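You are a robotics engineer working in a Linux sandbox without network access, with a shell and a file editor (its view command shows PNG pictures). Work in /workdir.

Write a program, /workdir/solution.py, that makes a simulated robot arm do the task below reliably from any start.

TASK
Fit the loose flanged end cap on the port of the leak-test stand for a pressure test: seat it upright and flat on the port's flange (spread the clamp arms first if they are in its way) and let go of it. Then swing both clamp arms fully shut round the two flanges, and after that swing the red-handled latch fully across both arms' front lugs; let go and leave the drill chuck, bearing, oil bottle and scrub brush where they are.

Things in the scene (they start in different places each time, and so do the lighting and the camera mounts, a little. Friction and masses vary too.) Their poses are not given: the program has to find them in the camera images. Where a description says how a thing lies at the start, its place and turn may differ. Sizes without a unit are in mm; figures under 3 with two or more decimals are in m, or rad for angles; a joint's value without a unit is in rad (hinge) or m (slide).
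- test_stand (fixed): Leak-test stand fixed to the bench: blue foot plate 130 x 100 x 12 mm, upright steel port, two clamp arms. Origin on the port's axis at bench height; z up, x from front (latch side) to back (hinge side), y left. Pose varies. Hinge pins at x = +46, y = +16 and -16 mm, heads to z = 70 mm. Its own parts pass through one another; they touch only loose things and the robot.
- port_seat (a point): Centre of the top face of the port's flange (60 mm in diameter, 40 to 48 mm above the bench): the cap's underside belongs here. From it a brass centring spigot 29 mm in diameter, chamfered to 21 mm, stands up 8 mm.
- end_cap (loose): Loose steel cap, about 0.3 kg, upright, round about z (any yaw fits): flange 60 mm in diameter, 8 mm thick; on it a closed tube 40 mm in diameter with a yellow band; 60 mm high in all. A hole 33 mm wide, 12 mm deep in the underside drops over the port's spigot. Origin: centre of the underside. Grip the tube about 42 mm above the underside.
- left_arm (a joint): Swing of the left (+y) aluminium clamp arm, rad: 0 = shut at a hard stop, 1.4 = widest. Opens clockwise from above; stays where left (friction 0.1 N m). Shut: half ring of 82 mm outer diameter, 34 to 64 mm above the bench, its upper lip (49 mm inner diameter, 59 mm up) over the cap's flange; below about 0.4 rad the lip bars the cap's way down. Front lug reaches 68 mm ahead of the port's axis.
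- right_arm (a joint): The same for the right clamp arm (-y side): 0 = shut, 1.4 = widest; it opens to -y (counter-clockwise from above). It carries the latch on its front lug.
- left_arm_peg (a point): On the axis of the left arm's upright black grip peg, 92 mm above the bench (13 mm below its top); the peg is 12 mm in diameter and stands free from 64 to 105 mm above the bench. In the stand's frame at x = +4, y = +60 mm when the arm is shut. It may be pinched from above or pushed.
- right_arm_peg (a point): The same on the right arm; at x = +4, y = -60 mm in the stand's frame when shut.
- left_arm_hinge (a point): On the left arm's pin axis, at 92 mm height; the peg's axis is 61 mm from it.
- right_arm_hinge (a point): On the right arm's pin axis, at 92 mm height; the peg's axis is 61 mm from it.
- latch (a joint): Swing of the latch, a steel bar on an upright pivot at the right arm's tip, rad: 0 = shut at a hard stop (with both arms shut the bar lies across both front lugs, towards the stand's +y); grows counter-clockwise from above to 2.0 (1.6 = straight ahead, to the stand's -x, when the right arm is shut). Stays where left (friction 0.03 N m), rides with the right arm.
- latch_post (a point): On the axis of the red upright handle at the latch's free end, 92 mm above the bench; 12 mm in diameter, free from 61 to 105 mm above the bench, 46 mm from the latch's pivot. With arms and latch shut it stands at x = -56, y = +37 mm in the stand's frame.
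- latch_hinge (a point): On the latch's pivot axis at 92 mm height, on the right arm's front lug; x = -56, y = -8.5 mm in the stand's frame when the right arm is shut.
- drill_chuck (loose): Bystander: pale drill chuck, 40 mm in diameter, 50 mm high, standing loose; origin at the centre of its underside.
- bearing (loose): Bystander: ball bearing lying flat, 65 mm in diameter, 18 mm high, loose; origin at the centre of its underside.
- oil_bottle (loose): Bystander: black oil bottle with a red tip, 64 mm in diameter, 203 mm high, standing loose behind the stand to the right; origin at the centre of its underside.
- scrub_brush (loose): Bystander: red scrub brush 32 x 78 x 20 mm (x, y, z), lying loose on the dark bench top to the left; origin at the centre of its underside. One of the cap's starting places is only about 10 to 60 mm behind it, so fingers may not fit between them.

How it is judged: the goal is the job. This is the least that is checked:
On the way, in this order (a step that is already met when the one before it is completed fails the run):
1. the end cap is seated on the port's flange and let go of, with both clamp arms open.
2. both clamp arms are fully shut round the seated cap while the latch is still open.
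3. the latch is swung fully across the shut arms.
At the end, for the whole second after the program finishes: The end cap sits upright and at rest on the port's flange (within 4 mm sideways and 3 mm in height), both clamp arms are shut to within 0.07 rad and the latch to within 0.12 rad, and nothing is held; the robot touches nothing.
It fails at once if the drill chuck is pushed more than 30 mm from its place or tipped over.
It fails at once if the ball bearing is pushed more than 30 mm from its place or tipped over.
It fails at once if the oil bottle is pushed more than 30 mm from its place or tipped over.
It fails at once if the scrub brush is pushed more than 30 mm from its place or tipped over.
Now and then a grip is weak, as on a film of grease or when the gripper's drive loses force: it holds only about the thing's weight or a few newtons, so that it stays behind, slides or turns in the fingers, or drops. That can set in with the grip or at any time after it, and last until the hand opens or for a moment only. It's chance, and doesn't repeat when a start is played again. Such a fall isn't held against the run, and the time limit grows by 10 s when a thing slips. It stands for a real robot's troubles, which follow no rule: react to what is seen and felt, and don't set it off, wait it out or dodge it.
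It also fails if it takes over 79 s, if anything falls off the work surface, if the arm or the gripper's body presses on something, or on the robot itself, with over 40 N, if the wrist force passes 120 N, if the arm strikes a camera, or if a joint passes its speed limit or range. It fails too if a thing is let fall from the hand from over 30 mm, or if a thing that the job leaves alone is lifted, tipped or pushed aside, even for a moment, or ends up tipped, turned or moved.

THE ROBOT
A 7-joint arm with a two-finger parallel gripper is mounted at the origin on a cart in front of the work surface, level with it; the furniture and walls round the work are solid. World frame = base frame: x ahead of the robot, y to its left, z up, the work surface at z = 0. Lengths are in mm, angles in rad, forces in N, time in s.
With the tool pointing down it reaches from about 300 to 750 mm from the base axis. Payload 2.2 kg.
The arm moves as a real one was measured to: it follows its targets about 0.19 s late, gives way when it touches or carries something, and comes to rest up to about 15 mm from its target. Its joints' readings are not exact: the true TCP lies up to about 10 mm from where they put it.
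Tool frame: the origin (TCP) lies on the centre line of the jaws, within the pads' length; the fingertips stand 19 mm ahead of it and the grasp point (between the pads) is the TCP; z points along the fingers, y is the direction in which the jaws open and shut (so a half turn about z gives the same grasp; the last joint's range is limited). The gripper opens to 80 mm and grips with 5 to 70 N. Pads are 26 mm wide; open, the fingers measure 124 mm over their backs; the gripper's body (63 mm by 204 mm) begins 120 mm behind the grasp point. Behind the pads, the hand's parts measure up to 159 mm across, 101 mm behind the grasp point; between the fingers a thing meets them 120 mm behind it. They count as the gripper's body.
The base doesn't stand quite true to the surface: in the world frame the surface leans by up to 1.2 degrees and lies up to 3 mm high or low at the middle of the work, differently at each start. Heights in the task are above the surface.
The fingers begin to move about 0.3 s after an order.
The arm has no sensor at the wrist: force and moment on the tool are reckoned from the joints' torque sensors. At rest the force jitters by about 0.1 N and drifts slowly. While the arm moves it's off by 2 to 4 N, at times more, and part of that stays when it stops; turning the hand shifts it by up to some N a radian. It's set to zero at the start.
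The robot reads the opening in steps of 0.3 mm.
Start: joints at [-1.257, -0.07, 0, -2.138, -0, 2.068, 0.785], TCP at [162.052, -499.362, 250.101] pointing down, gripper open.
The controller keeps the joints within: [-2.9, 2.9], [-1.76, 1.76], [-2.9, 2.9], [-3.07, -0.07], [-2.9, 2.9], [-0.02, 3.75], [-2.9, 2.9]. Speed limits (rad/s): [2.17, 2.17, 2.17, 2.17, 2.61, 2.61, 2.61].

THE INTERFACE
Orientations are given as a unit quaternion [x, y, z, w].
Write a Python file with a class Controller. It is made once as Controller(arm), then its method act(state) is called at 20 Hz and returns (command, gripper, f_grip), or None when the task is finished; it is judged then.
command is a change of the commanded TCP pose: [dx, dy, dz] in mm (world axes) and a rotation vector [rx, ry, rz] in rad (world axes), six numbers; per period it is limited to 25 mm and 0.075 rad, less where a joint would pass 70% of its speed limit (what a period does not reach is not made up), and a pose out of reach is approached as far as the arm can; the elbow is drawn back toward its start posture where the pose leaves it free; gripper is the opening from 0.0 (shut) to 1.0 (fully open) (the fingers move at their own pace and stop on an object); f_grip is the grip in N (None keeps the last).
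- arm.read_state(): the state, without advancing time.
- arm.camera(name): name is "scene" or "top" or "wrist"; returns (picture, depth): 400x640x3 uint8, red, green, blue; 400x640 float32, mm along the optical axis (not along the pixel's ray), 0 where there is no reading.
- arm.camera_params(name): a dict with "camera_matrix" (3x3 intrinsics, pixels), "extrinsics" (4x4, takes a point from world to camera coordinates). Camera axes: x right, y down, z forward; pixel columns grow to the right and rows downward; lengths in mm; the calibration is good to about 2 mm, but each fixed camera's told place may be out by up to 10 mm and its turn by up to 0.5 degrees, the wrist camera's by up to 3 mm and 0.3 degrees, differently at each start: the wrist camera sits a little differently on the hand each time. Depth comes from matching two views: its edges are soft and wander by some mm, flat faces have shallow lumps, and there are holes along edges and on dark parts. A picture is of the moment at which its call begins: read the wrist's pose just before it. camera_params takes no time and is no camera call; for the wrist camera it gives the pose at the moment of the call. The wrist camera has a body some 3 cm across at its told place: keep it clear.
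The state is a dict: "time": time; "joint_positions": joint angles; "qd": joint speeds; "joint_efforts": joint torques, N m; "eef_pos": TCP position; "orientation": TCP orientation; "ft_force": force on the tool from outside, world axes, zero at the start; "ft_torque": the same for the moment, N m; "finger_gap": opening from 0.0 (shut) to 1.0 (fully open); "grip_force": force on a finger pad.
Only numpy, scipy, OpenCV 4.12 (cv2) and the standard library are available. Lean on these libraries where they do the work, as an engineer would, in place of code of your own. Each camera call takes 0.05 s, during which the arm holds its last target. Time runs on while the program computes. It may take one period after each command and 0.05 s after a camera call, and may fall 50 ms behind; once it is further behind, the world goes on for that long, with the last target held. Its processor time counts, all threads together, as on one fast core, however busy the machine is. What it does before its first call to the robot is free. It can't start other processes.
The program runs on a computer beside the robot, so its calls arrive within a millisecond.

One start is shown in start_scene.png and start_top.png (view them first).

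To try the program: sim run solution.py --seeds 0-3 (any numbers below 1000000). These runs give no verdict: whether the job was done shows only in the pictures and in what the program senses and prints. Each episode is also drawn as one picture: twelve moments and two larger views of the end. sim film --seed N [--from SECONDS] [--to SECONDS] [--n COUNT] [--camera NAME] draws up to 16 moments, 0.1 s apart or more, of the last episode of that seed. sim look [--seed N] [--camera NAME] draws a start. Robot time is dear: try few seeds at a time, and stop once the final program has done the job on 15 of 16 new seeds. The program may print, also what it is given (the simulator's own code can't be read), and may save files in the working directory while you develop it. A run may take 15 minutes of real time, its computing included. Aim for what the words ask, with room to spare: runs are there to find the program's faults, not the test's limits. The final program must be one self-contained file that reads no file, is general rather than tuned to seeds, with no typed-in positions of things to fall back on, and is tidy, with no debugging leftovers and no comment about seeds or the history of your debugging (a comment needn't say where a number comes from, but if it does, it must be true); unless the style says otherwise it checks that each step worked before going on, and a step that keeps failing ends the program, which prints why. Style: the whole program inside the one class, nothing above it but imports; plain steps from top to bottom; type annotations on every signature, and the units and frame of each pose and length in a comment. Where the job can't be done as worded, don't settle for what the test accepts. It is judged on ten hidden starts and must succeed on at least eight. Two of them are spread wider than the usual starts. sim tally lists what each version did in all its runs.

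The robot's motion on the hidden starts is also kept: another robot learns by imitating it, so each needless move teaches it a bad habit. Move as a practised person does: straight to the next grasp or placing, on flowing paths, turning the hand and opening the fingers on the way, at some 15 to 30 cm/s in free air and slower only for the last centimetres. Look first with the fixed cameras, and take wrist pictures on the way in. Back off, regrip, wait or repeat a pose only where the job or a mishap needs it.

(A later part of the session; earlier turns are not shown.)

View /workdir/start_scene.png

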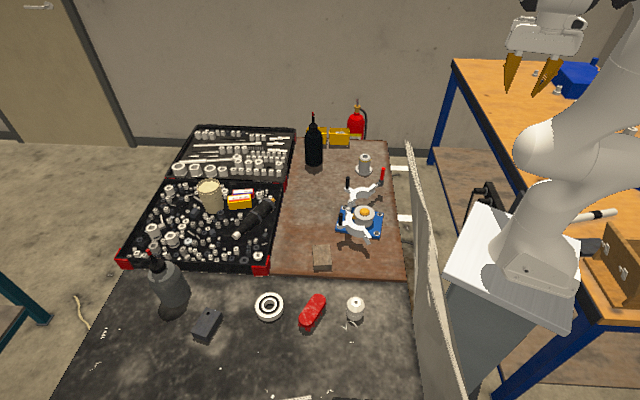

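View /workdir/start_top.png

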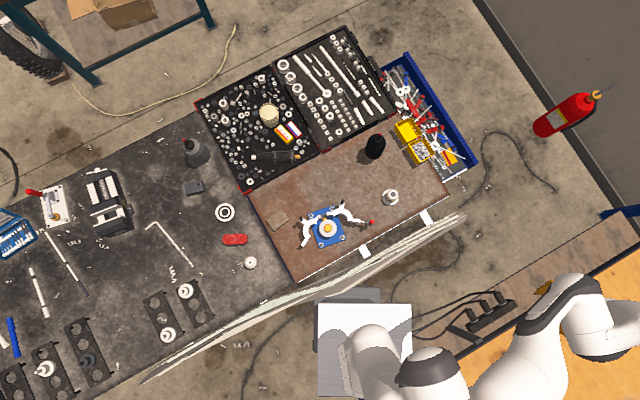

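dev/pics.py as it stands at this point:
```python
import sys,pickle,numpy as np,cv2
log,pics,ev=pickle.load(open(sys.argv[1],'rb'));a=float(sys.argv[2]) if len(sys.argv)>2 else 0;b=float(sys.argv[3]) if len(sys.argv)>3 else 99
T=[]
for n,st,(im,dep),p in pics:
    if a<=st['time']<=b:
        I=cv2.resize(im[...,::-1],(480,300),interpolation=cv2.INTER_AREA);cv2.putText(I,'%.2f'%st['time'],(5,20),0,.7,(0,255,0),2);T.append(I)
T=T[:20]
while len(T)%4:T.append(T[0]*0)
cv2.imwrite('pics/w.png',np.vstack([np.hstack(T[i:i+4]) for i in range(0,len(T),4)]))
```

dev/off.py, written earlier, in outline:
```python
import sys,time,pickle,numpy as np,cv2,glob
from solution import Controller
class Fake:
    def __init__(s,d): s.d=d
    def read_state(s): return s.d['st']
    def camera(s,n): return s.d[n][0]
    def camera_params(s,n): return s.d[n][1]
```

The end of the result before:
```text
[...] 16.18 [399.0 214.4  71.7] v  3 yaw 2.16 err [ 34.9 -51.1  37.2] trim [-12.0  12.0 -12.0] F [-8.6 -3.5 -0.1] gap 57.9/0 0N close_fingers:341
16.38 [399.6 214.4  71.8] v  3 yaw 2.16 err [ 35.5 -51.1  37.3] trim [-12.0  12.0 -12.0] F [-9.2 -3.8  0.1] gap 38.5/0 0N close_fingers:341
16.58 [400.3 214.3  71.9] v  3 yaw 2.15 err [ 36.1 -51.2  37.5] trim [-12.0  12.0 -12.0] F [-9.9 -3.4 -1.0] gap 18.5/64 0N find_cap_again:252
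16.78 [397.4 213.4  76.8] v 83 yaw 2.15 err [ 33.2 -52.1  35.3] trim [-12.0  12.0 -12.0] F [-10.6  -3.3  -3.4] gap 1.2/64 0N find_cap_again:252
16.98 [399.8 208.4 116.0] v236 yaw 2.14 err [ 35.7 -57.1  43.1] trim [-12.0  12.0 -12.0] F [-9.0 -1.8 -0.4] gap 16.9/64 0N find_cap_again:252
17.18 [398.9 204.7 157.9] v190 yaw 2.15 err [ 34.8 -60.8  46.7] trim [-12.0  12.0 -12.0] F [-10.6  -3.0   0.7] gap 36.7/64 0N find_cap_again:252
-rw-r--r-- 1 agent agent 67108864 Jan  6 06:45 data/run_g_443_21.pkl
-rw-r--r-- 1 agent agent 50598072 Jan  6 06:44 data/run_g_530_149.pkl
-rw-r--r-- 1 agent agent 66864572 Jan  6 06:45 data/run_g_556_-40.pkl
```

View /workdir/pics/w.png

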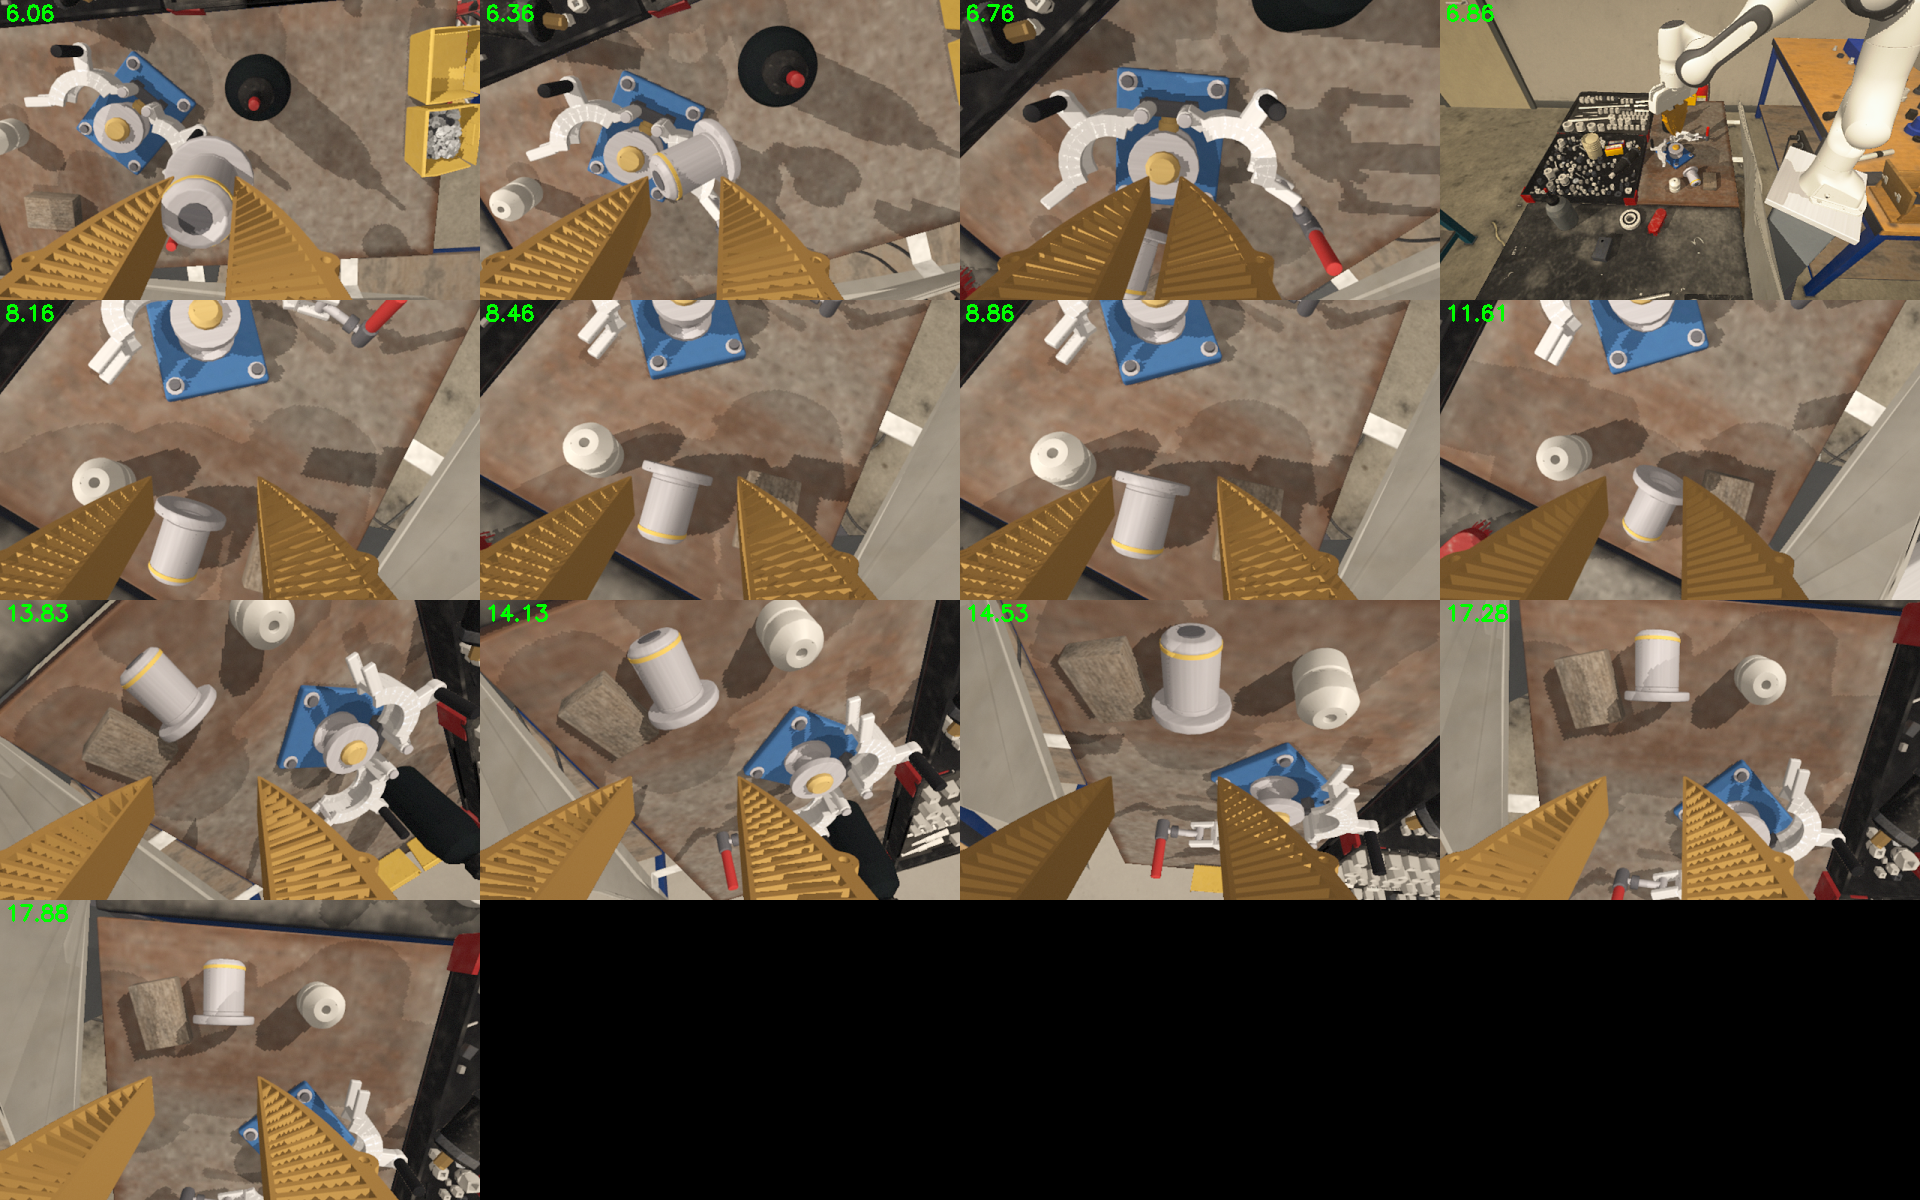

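```bash
cd /workdir && export OPENBLAS_NUM_THREADS=1; python3 - <<'EOF'
import pickle,numpy as np
np.set_printoptions(precision=2,suppress=True,linewidth=200,floatmode='fixed')
for fn,a,b in (('data/run_g_530_149.pkl',7.3,10),('data/run_g_556_-40.pkl',8.6,18.5)):
    log,pics,ev=pickle.load(open(fn,'rb'));print(fn)
    for l in log[::4]:
        st=l[0]
        if a<st['time']<b: print('%.2f'%st['time'],st['joint_positions'],st['qd'],l[1][4:],l[2][:3].round(),l[4])
EOF
python3 dev/pics.py data/run_g_556_-40.pkl 8 19; rm data/run_g_443_21.pkl
```

View /workdir/pics/w.png

```text
data/run_g_530_149.pkl
7.41 [ 0.12  0.13  0.16 -2.15 -0.04  2.28  1.34] [ 0.14 -0.08  0.01 -0.30 -0.16  0.28  0.36] [-0.27 -0.03 -0.04] [-1.00  5.00 -4.00] pick_cap:156
7.61 [ 0.17  0.07  0.19 -2.27 -0.14  2.35  1.54] [ 0.36 -0.54  0.29 -0.79 -0.81  0.44  1.60] [-0.35 -0.11 -0.15] [-1.00  6.00 -4.00] pick_cap:156
7.81 [ 0.22 -0.04  0.26 -2.43 -0.34  2.45  1.90] [ 0.14 -0.42  0.41 -0.74 -1.07  0.44  1.84] [-0.43 -0.19 -0.27] [-1.00  5.00 -6.00] pick_cap:156
8.01 [ 0.24 -0.09  0.36 -2.54 -0.54  2.50  2.26] [ 0.09 -0.14  0.58 -0.36 -0.86 -0.02  1.78] [-0.51 -0.28 -0.39] [-2.00  7.00 -7.00] pick_cap:156
8.26 [ 0.28 -0.10  0.53 -2.58 -0.73  2.40  2.70] [-0.02  0.00  0.81 -0.08 -0.51 -0.38  1.35] [-0.60 -0.38 -0.53] [-5.00 10.00 -8.00] pick_cap:156
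8.46 [ 0.17 -0.10  0.72 -2.59 -0.76  2.37  2.83] [-1.11  0.00  1.24 -0.00 -0.06 -0.04  0.30] [-0.63 -0.41 -0.57] [ -9.00  12.00 -12.00] pick_cap:163
8.71 [-0.13 -0.10  1.01 -2.59 -0.78  2.37  2.87] [-1.27 -0.00  1.18  0.00 -0.02  0.22  0.04] [-0.63 -0.41 -0.57] [-12.00  12.00 -12.00] pick_cap:156
8.96 [-0.48 -0.10  1.35 -2.59 -0.78  2.41  2.87] [-1.37 -0.00  1.28  0.01 -0.02  0.10  0.01] [-0.63 -0.41 -0.57] [-12.00  12.00 -12.00] close_fingers:339
9.16 [-0.70 -0.10  1.54 -2.59 -0.78  2.45  2.87] [-0.98 -0.06  0.75  0.00  0.00  0.34  0.00] [-0.63 -0.41 -0.57] [-12.00  12.00 -12.00] close_fingers:339
9.36 [-0.85 -0.16  1.63 -2.59 -0.78  2.53  2.85] [-0.41 -0.40  0.33 -0.09 -0.00  0.19 -0.20] [-0.63 -0.41 -0.57] [-12.00  12.00 -12.00] close_fingers:339
9.56 [-0.88 -0.22  1.70 -2.60 -0.75  2.55  2.83] [ 0.03 -0.28  0.19 -0.00  0.29  0.07 -0.04] [-0.63 -0.41 -0.57] [-12.00  12.00 -12.00] close_fingers:339
9.76 [-0.86 -0.27  1.70 -2.60 -0.70  2.55  2.82] [ 0.09 -0.17 -0.03 -0.00  0.17  0.03 -0.06] [-0.63 -0.41 -0.57] [-12.00  12.00 -12.00] close_fingers:339
9.96 [-0.84 -0.29  1.69 -2.61 -0.67  2.57  2.80] [ 0.07 -0.08 -0.09 -0.03  0.10  0.08 -0.08] [-0.63 -0.41 -0.57] [-12.00  12.00 -12.00] close_fingers:339
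data/run_g_556_-40.pkl
8.77 [ 0.01  0.18 -0.09 -2.12 -0.01  2.28  0.59] [ 0.04 -0.07  0.08 -0.23 -0.42  0.14 -0.09] [ 0.20 -0.06  0.02] [ 0.00  0.00 -0.00] pick_cap:156
8.97 [ 0.04  0.14 -0.06 -2.18 -0.14  2.30  0.56] [ 0.17 -0.26  0.12 -0.40 -0.80  0.01 -0.19] [ 0.40 -0.17  0.05] [1.00 0.00 1.00] pick_cap:156
9.17 [ 0.07  0.09 -0.04 -2.27 -0.30  2.30  0.52] [ 0.14 -0.17  0.12 -0.36 -0.74 -0.06 -0.25] [ 0.60 -0.29  0.09] [ 0.00 -1.00  1.00] pick_cap:156
9.37 [ 0.10  0.07 -0.01 -2.32 -0.43  2.25  0.46] [ 0.18 -0.05  0.16 -0.18 -0.57 -0.39 -0.32] [ 0.81 -0.41  0.13] [-0.00 -2.00  2.00] pick_cap:156
9.57 [ 0.14  0.07  0.02 -2.35 -0.54  2.17  0.39] [ 0.20 -0.00  0.15 -0.17 -0.47 -0.41 -0.33] [ 1.01 -0.52  0.16] [ 0.00 -3.00  3.00] pick_cap:156
9.82 [ 0.19  0.08  0.05 -2.39 -0.63  2.07  0.32] [ 0.17  0.08  0.10 -0.10 -0.27 -0.40 -0.43] [ 1.23 -0.65  0.20] [ 1.00 -4.00  2.00] pick_cap:156
10.07 [ 0.21  0.14  0.05 -2.38 -0.66  2.01  0.23] [-0.01  0.39 -0.12  0.12 -0.01 -0.00 -0.16] [ 1.27 -0.67  0.21] [ 2.00 -4.00  1.00] pick_cap:156
10.27 [ 0.19  0.21  0.02 -2.37 -0.68  2.04  0.22] [-0.09  0.25 -0.18 -0.02 -0.21  0.30 -0.00] [ 1.27 -0.67  0.21] [ 3.00 -3.00  1.00] pick_cap:156
10.52 [ 0.18  0.24 -0.01 -2.40 -0.73  2.12  0.23] [ 0.00  0.01 -0.08 -0.14 -0.22  0.31  0.13] [ 1.27 -0.66  0.21] [ 1.00 -2.00  2.00] find_cap_again:252
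10.72 [ 0.17  0.21 -0.03 -2.43 -0.74  2.18  0.21] [-0.20 -0.47 -0.12 -0.31  0.34  0.46 -0.52] [ 1.27 -0.55  0.17] [-1.00 -3.00  1.00] find_cap_again:252
10.92 [ 0.11  0.04 -0.08 -2.52 -0.59  2.26  0.00] [-0.34 -1.11 -0.39 -0.52  0.94  0.39 -1.40] [ 1.27 -0.33  0.10] [-2.00 -2.00  1.00] find_cap_again:252
11.12 [ 0.07 -0.16 -0.17 -2.62 -0.38  2.36 -0.29] [-0.00 -0.82 -0.47 -0.40  1.18  0.34 -1.45] [ 1.27 -0.12  0.04] [-2.00  0.00 -1.00] find_cap_again:252
11.46 [ 0.07 -0.30 -0.27 -2.67 -0.13  2.38 -0.59] [ 0.01  0.01 -0.02  0.01  0.15 -0.03 -0.06] [ 1.26 -0.01  0.01] [-0.00  1.00 -2.00] pick_cap:156
11.66 [ 0.07 -0.23 -0.26 -2.60 -0.13  2.32 -0.52] [-0.00  0.69  0.12  0.69 -0.14 -0.48  0.86] [ 1.14 -0.06  0.11] [ 1.00  1.00 -2.00] pick_cap:156
11.86 [ 0.07 -0.05 -0.23 -2.43 -0.15  2.20 -0.31] [ 0.00  0.97  0.27  0.88 -0.12 -0.65  1.14] [ 0.92 -0.16  0.29] [ 1.00  3.00 -2.00] pick_cap:163
12.11 [ 0.09  0.17 -0.19 -2.22 -0.17  2.04 -0.06] [ 0.11  0.89  0.03  0.96  0.00 -0.80  1.05] [ 0.74 -0.25  0.43] [ 1.00  2.00 -1.00] pick_cap:156
12.36 [ 0.12  0.40 -0.18 -1.96 -0.19  1.84  0.19] [ 0.11  0.87 -0.02  0.90 -0.13 -0.74  0.91] [ 0.55 -0.33  0.58] [ 0.00  1.00 -1.00] pick_cap:156
12.56 [ 0.15  0.53 -0.20 -1.87 -0.23  1.75  0.35] [ 0.19  0.26 -0.04 -0.05 -0.30  0.02  0.52] [ 0.52 -0.35  0.61] [ 0.00 -1.00  1.00] pick_cap:163
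12.81 [ 0.18  0.53 -0.21 -1.94 -0.30  1.84  0.40] [-0.02 -0.08 -0.08 -0.34 -0.01  0.37 -0.00] [ 0.52 -0.35  0.61] [-0.00 -2.00  2.00] close_fingers:339
13.01 [ 0.16  0.52 -0.21 -1.99 -0.30  1.88  0.40] [-0.11 -0.01  0.00 -0.11  0.00  0.12  0.00] [ 0.52 -0.35  0.61] [-0.00 -1.00  3.00] close_fingers:341
13.21 [ 0.15  0.52 -0.21 -2.00 -0.30  1.90  0.40] [-0.01 -0.00  0.03 -0.04 -0.00  0.03 -0.04] [ 0.52 -0.35  0.61] [-1.00  0.00  3.00] close_fingers:341
13.41 [ 0.15  0.52 -0.21 -2.01 -0.30  1.90  0.39] [-0.02 -0.01  0.02 -0.00 -0.00 -0.00 -0.02] [ 0.52 -0.35  0.61] [-1.00  1.00  4.00] close_fingers:341
13.61 [ 0.14  0.52 -0.20 -2.01 -0.30  1.90  0.39] [-0.05 -0.01  0.04 -0.00  0.00  0.00 -0.00] [ 0.52 -0.35  0.61] [-1.00  1.00  4.00] carry_cap:179
13.81 [ 0.13  0.51 -0.20 -2.01 -0.30  1.89  0.38] [-0.00 -0.11  0.01 -0.00 -0.00 -0.21 -0.09] [ 0.52 -0.35  0.61] [-1.00  2.00  4.00] carry_cap:179
14.01 [ 0.13  0.47 -0.20 -2.01 -0.30  1.84  0.36] [-0.00 -0.30  0.01  0.00  0.00 -0.24 -0.09] [ 0.52 -0.35  0.61] [-1.00  2.00  3.00] fit_cap:123
14.26 [ 0.13  0.40 -0.19 -2.01 -0.30  1.79  0.35] [-0.02 -0.13  0.02 -0.01  0.00 -0.11 -0.00] [ 0.52 -0.34  0.60] [-1.00  2.00  2.00] set_cap_down:237
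14.46 [ 0.13  0.37 -0.17 -2.04 -0.28  1.82  0.37] [ 0.00 -0.27  0.23 -0.31  0.20  0.36  0.21] [ 0.52 -0.30  0.52] [-0.00  2.00  1.00] set_cap_down:237
14.66 [ 0.14  0.29 -0.12 -2.12 -0.23  1.90  0.42] [ 0.13 -0.51  0.23 -0.46  0.27  0.50  0.24] [ 0.52 -0.24  0.41] [-0.00  2.00  1.00] set_cap_down:237
14.86 [ 0.17  0.19 -0.08 -2.22 -0.17  2.02  0.46] [ 0.14 -0.41  0.22 -0.49  0.30  0.63  0.23] [ 0.52 -0.18  0.30] [-0.00  2.00  0.00] set_cap_down:237
15.06 [ 0.20  0.12 -0.04 -2.30 -0.11  2.15  0.51] [ 0.16 -0.30  0.21 -0.37  0.29  0.63  0.22] [ 0.52 -0.11  0.19] [ 0.00  2.00 -0.00] set_cap_down:237
15.26 [ 0.24  0.07  0.01 -2.37 -0.06  2.28  0.56] [ 0.21 -0.24  0.22 -0.36  0.25  0.73  0.26] [ 0.52 -0.05  0.08] [ 0.00  2.00 -1.00] set_cap_down:237
15.46 [ 0.28  0.03  0.05 -2.44 -0.02  2.44  0.61] [ 0.23 -0.13  0.20 -0.29  0.19  0.77  0.30] [ 0.52  0.01 -0.03] [ 1.00  1.00 -1.00] set_cap_down:237
15.66 [ 0.33  0.02  0.09 -2.49  0.01  2.60  0.68] [ 0.24  0.00  0.20 -0.21  0.03  0.85  0.42] [ 0.52  0.08 -0.14] [ 1.00  1.00 -1.00] set_cap_down:237
15.86 [ 0.38  0.03  0.12 -2.52 -0.01  2.77  0.79] [ 0.28  0.18  0.07 -0.09 -0.63  0.88  0.83] [ 0.52  0.14 -0.25] [ 2.00  1.00 -1.00] set_cap_down:237
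16.06 [ 0.46  0.09  0.10 -2.53 -0.23  2.96  1.04] [ 0.61  0.42 -0.45  0.01 -1.39  0.96  1.61] [ 0.52  0.19 -0.35] [ 2.00  2.00 -2.00] set_cap_down:237
16.26 [ 0.62  0.19 -0.04 -2.50 -0.43  3.12  1.29] [ 0.81  0.52 -0.81  0.24 -0.53  0.57  0.66] [ 0.52  0.21 -0.39] [ 3.00  3.00 -2.00] set_cap_down:237
16.46 [ 0.79  0.28 -0.22 -2.48 -0.49  3.21  1.35] [ 0.81  0.34 -0.82  0.00 -0.07  0.32  0.13] [ 0.52  0.21 -0.39] [ 2.00  2.00 -2.00] set_cap_down:237
16.66 [ 0.87  0.32 -0.29 -2.47 -0.49  3.24  1.37] [ 0.02  0.09 -0.01  0.04  0.02  0.21  0.03] [ 0.52  0.21 -0.39] [ 2.00  1.00 -2.00] set_cap_down:237
16.86 [ 0.87  0.34 -0.30 -2.47 -0.48  3.27  1.37] [ 0.05  0.09 -0.08  0.00  0.12  0.21 -0.00] [ 0.52  0.21 -0.39] [ 1.00 -1.00 -4.00] set_cap_down:237
17.06 [ 0.88  0.34 -0.31 -2.47 -0.46  3.29  1.35] [ 0.01  0.00  0.00 -0.01  0.09  0.00 -0.14] [ 0.52  0.21 -0.39] [-1.00 -3.00 -7.00] let_go:347
17.26 [ 0.88  0.34 -0.31 -2.47 -0.44  3.29  1.33] [-0.00 -0.00  0.02 -0.01  0.13  0.00 -0.11] [ 0.52  0.21 -0.39] [ -3.00  -5.00 -11.00] let_go:347
17.46 [ 0.88  0.35 -0.30 -2.48 -0.41  3.27  1.30] [ 0.00  0.08  0.01 -0.09  0.13 -0.12 -0.13] [ 0.52  0.21 -0.39] [ -5.00  -7.00 -12.00] find_cap_again:252
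17.66 [ 0.88  0.34 -0.29 -2.49 -0.39  3.24  1.28] [ 0.04 -0.18  0.02 -0.04  0.04 -0.24 -0.09] [ 0.52  0.21 -0.39] [ -4.00  -5.00 -11.00] find_cap_again:252
17.86 [ 0.91  0.27 -0.32 -2.53 -0.39  3.21  1.27] [ 0.06 -0.48 -0.07 -0.27  0.03 -0.17 -0.15] [ 0.52  0.20 -0.37] [-3.00 -3.00 -9.00] find_cap_again:252
18.06 [ 0.80  0.17 -0.21 -2.53 -0.25  3.09  1.11] [-0.90 -0.52  0.81  0.35  1.13 -1.30 -1.35] [ 0.52  0.12 -0.22] [-4.00 -1.00 -7.00] find_cap_again:252
18.26 [ 0.70  0.10 -0.11 -2.41 -0.11  2.75  0.95] [-0.08 -0.09  0.34  0.75  0.48 -1.86 -0.27] [ 0.52  0.01 -0.02] [-5.00  3.00 -6.00] pick_cap:163
```

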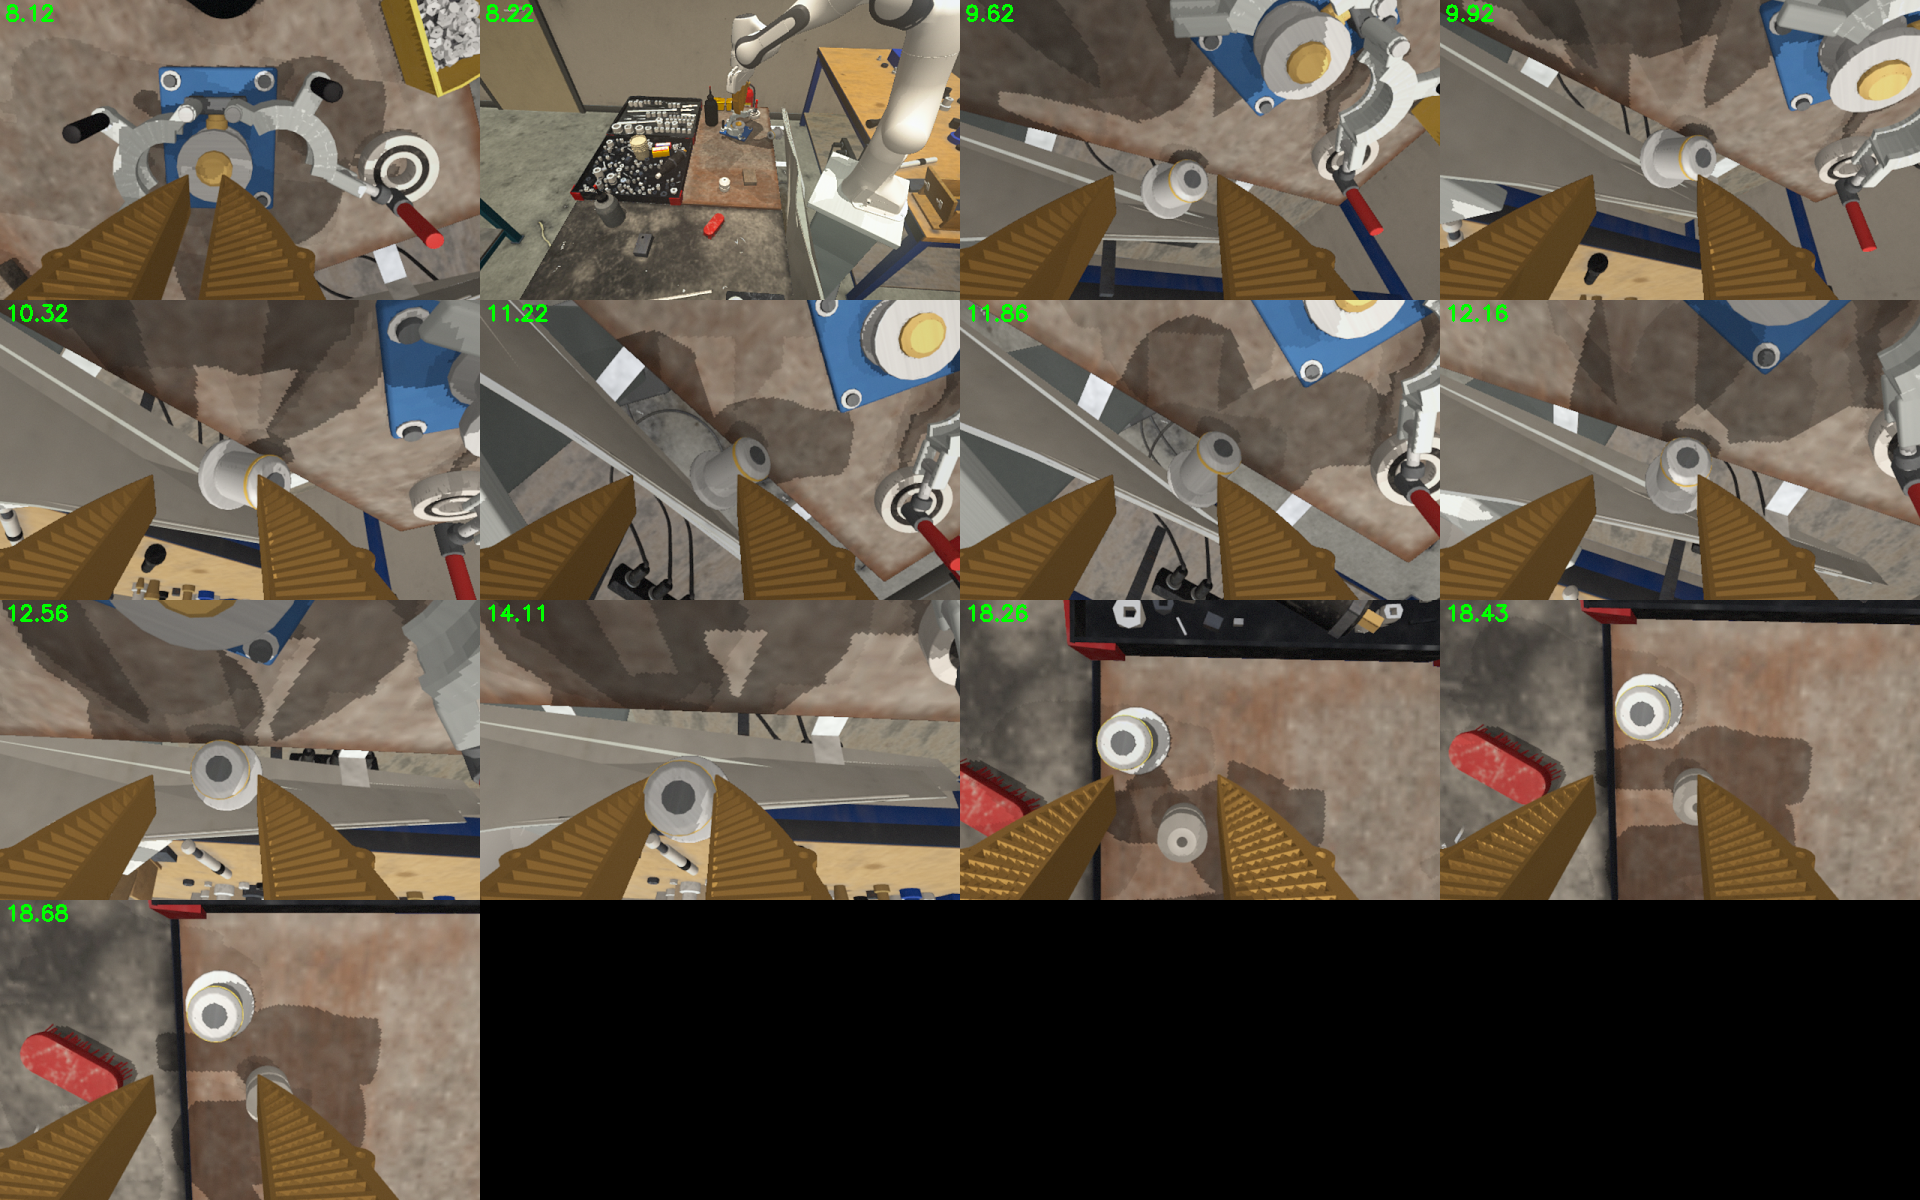

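```bash
cd /workdir && export OPENBLAS_NUM_THREADS=1; python3 - <<'EOF'
import sys; sys.path.insert(0,'dev')
from off import *
for fn in sorted(glob.glob('data/run_[d-f]_*')):
    log,pics,ev=pickle.load(open(fn,'rb'));Q=np.array([l[0]['joint_positions'] for l in log]);V=np.array([l[0]['qd'] for l in log])
    print(fn[9:],Q[:,6].min().round(2),Q[:,6].max().round(2),abs(V).max(0), 'trim',abs(np.array([l[2] for l in log])).max(0)[:3])
f=Fake(pickle.load(open('data/s0.pkl','rb')));c=Controller(f);c.survey()
for radial in (-.3,.1,.5):
  for yaw in (-.9,-.6,-.3,0,.3,.6,.9):
    c.port=520*np.exp(1j*radial);c.stand_yaw=yaw;c.angles=dict(left=.9,right=1.2,latch=1.7);out=[]
    for l in ('left','right','latch'):
        p=c.swing_path(l,0);c.angles[l]=0;q7=.785+np.angle(c.spots(p))-p[:,3];out+=[p[[0,-1],3].round(2),'q7 %.1f %.1f |'%(q7.min(),q7.max())]
    print(radial,yaw,*out)
EOF
```

```text
d_497_-19.pkl -0.28 1.15 [0.48 0.6  0.31 0.64 0.39 0.44 1.3 ] trim [6.98 6.17 3.66]
d_514_132.pkl 0.33 1.55 [0.46 0.7  0.4  0.89 0.42 0.43 1.21] trim [11.31 10.38  3.29]
d_529_78.pkl 0.29 1.89 [0.56 0.59 0.3  0.8  0.42 0.43 1.24] trim [9.51 6.93 4.4 ]
d_531_-9.pkl -0.66 1.05 [0.56 0.58 0.28 0.66 0.39 0.49 1.4 ] trim [7.19 3.96 3.38]
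d_536_116.pkl 0.23 1.58 [0.46 0.77 0.37 0.89 0.44 0.42 1.24] trim [9.53 7.51 4.27]
d_542_63.pkl 0.7 1.51 [0.42 0.85 0.34 0.91 0.46 0.41 1.09] trim [10.48  6.68  3.65]
d_571_26.pkl 0.01 1.32 [0.41 0.61 0.35 0.86 0.34 0.44 1.29] trim [9.49 7.28 4.32]
d_575_52.pkl 0.15 1.53 [0.52 0.57 0.3  0.81 0.39 0.45 1.38] trim [ 9.32 12.    3.52]
e_410_70.pkl -0.88 1.03 [0.51 0.58 0.41 0.57 0.38 0.52 1.29] trim [7.43 8.67 3.54]
e_432_11.pkl -0.74 1.79 [0.52 0.76 0.39 0.72 0.2  0.51 1.41] trim [6.28 6.23 4.15]
e_489_101.pkl -0.23 1.61 [0.43 0.7  0.28 0.65 0.22 0.47 1.26] trim [5.55 5.12 3.5 ]
e_544_-3.pkl -0.56 0.96 [0.44 0.69 0.28 0.64 0.34 0.48 1.37] trim [8.43 4.83 3.22]
e_569_51.pkl -0.55 2.03 [0.52 0.73 0.28 0.76 0.44 0.61 1.72] trim [12.   12.    4.38]
f_517_87.pkl -0.56 1.18 [0.55 0.58 0.26 0.65 0.39 0.44 1.38] trim [8.03 5.4  3.58]
f_544_-3.pkl -0.7 1.25 [0.44 0.69 0.28 0.64 0.35 0.41 1.37] trim [5.54 4.1  3.28]
f_560_103.pkl 0.03 1.46 [0.4  0.57 0.3  0.82 0.22 0.4  1.29] trim [10.46  9.47  3.59]
f_569_51.pkl -0.4 2.03 [0.41 0.71 0.22 0.7  0.38 0.41 1.6 ] trim [8.81 3.38 3.68]
-0.3 -0.9 [-0.65 -0.51] q7 1.1 1.2 | [-0.85 -1.29] q7 1.1 1.6 | [ 0.42 -0.53] q7 0.1 1.1 |
-0.3 -0.6 [-0.35 -0.21] q7 0.8 0.9 | [-0.55 -0.99] q7 0.9 1.3 | [ 0.72 -0.22] q7 -0.2 0.8 |
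-0.3 -0.3 [-0.05  0.09] q7 0.5 0.7 | [-0.25 -0.69] q7 0.6 1.0 | [1.01 0.07] q7 -0.6 0.5 |
-0.3 0 [0.25 0.39] q7 0.2 0.4 | [ 0.05 -0.39] q7 0.4 0.8 | [1.32 0.38] q7 -1.0 0.1 |
-0.3 0.3 [0.55 0.69] q7 -0.1 0.1 | [ 0.35 -0.09] q7 0.1 0.5 | [1.61 0.68] q7 -1.3 -0.2 |
-0.3 0.6 [0.85 0.99] q7 -0.4 -0.1 | [0.65 0.21] q7 -0.1 0.2 | [-1.23 -2.17] q7 1.5 2.6 |
-0.3 0.9 [1.15 1.29] q7 -0.7 -0.4 | [0.95 0.51] q7 -0.4 -0.0 | [-0.93 -1.87] q7 1.2 2.2 |
0.1 -0.9 [-0.65 -0.51] q7 1.4 1.5 | [-0.85 -1.29] q7 1.5 2.1 | [ 0.42 -0.53] q7 0.6 1.6 |
0.1 -0.6 [-0.35 -0.21] q7 1.2 1.3 | [-0.55 -0.99] q7 1.2 1.7 | [ 0.72 -0.23] q7 0.3 1.3 |
0.1 -0.3 [-0.05  0.09] q7 0.9 1.0 | [-0.25 -0.69] q7 1.0 1.4 | [1.01 0.07] q7 -0.1 0.9 |
0.1 0 [0.25 0.39] q7 0.6 0.8 | [ 0.05 -0.39] q7 0.7 1.1 | [1.32 0.38] q7 -0.5 0.6 |
0.1 0.3 [0.55 0.69] q7 0.3 0.5 | [ 0.35 -0.09] q7 0.5 0.9 | [1.61 0.67] q7 -0.9 0.2 |
0.1 0.6 [0.85 0.99] q7 0.0 0.2 | [0.65 0.21] q7 0.2 0.6 | [1.92 0.98] q7 -1.2 -0.1 |
0.1 0.9 [1.15 1.29] q7 -0.3 -0.0 | [0.95 0.51] q7 -0.0 0.3 | [-0.93 -1.87] q7 1.6 2.7 |
0.5 -0.9 [-0.65 -0.51] q7 1.8 1.8 | [-0.85 -1.29] q7 1.9 2.5 | [ 0.42 -0.53] q7 1.1 2.0 |
0.5 -0.6 [-0.35 -0.21] q7 1.5 1.6 | [-0.55 -0.99] q7 1.6 2.2 | [ 0.71 -0.22] q7 0.7 1.7 |
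0.5 -0.3 [-0.05  0.09] q7 1.3 1.3 | [-0.25 -0.69] q7 1.3 1.8 | [1.01 0.07] q7 0.4 1.4 |
0.5 0 [0.25 0.39] q7 1.0 1.1 | [ 0.05 -0.39] q7 1.0 1.5 | [1.32 0.37] q7 0.0 1.0 |
0.5 0.3 [0.55 0.69] q7 0.7 0.8 | [ 0.35 -0.09] q7 0.8 1.2 | [1.61 0.67] q7 -0.4 0.7 |
0.5 0.6 [0.85 0.99] q7 0.4 0.6 | [0.65 0.21] q7 0.5 1.0 | [1.92 0.98] q7 -0.8 0.4 |
0.5 0.9 [1.15 1.29] q7 0.1 0.3 | [0.95 0.51] q7 0.3 0.7 | [2.21 1.27] q7 -1.1 0.0 |
```

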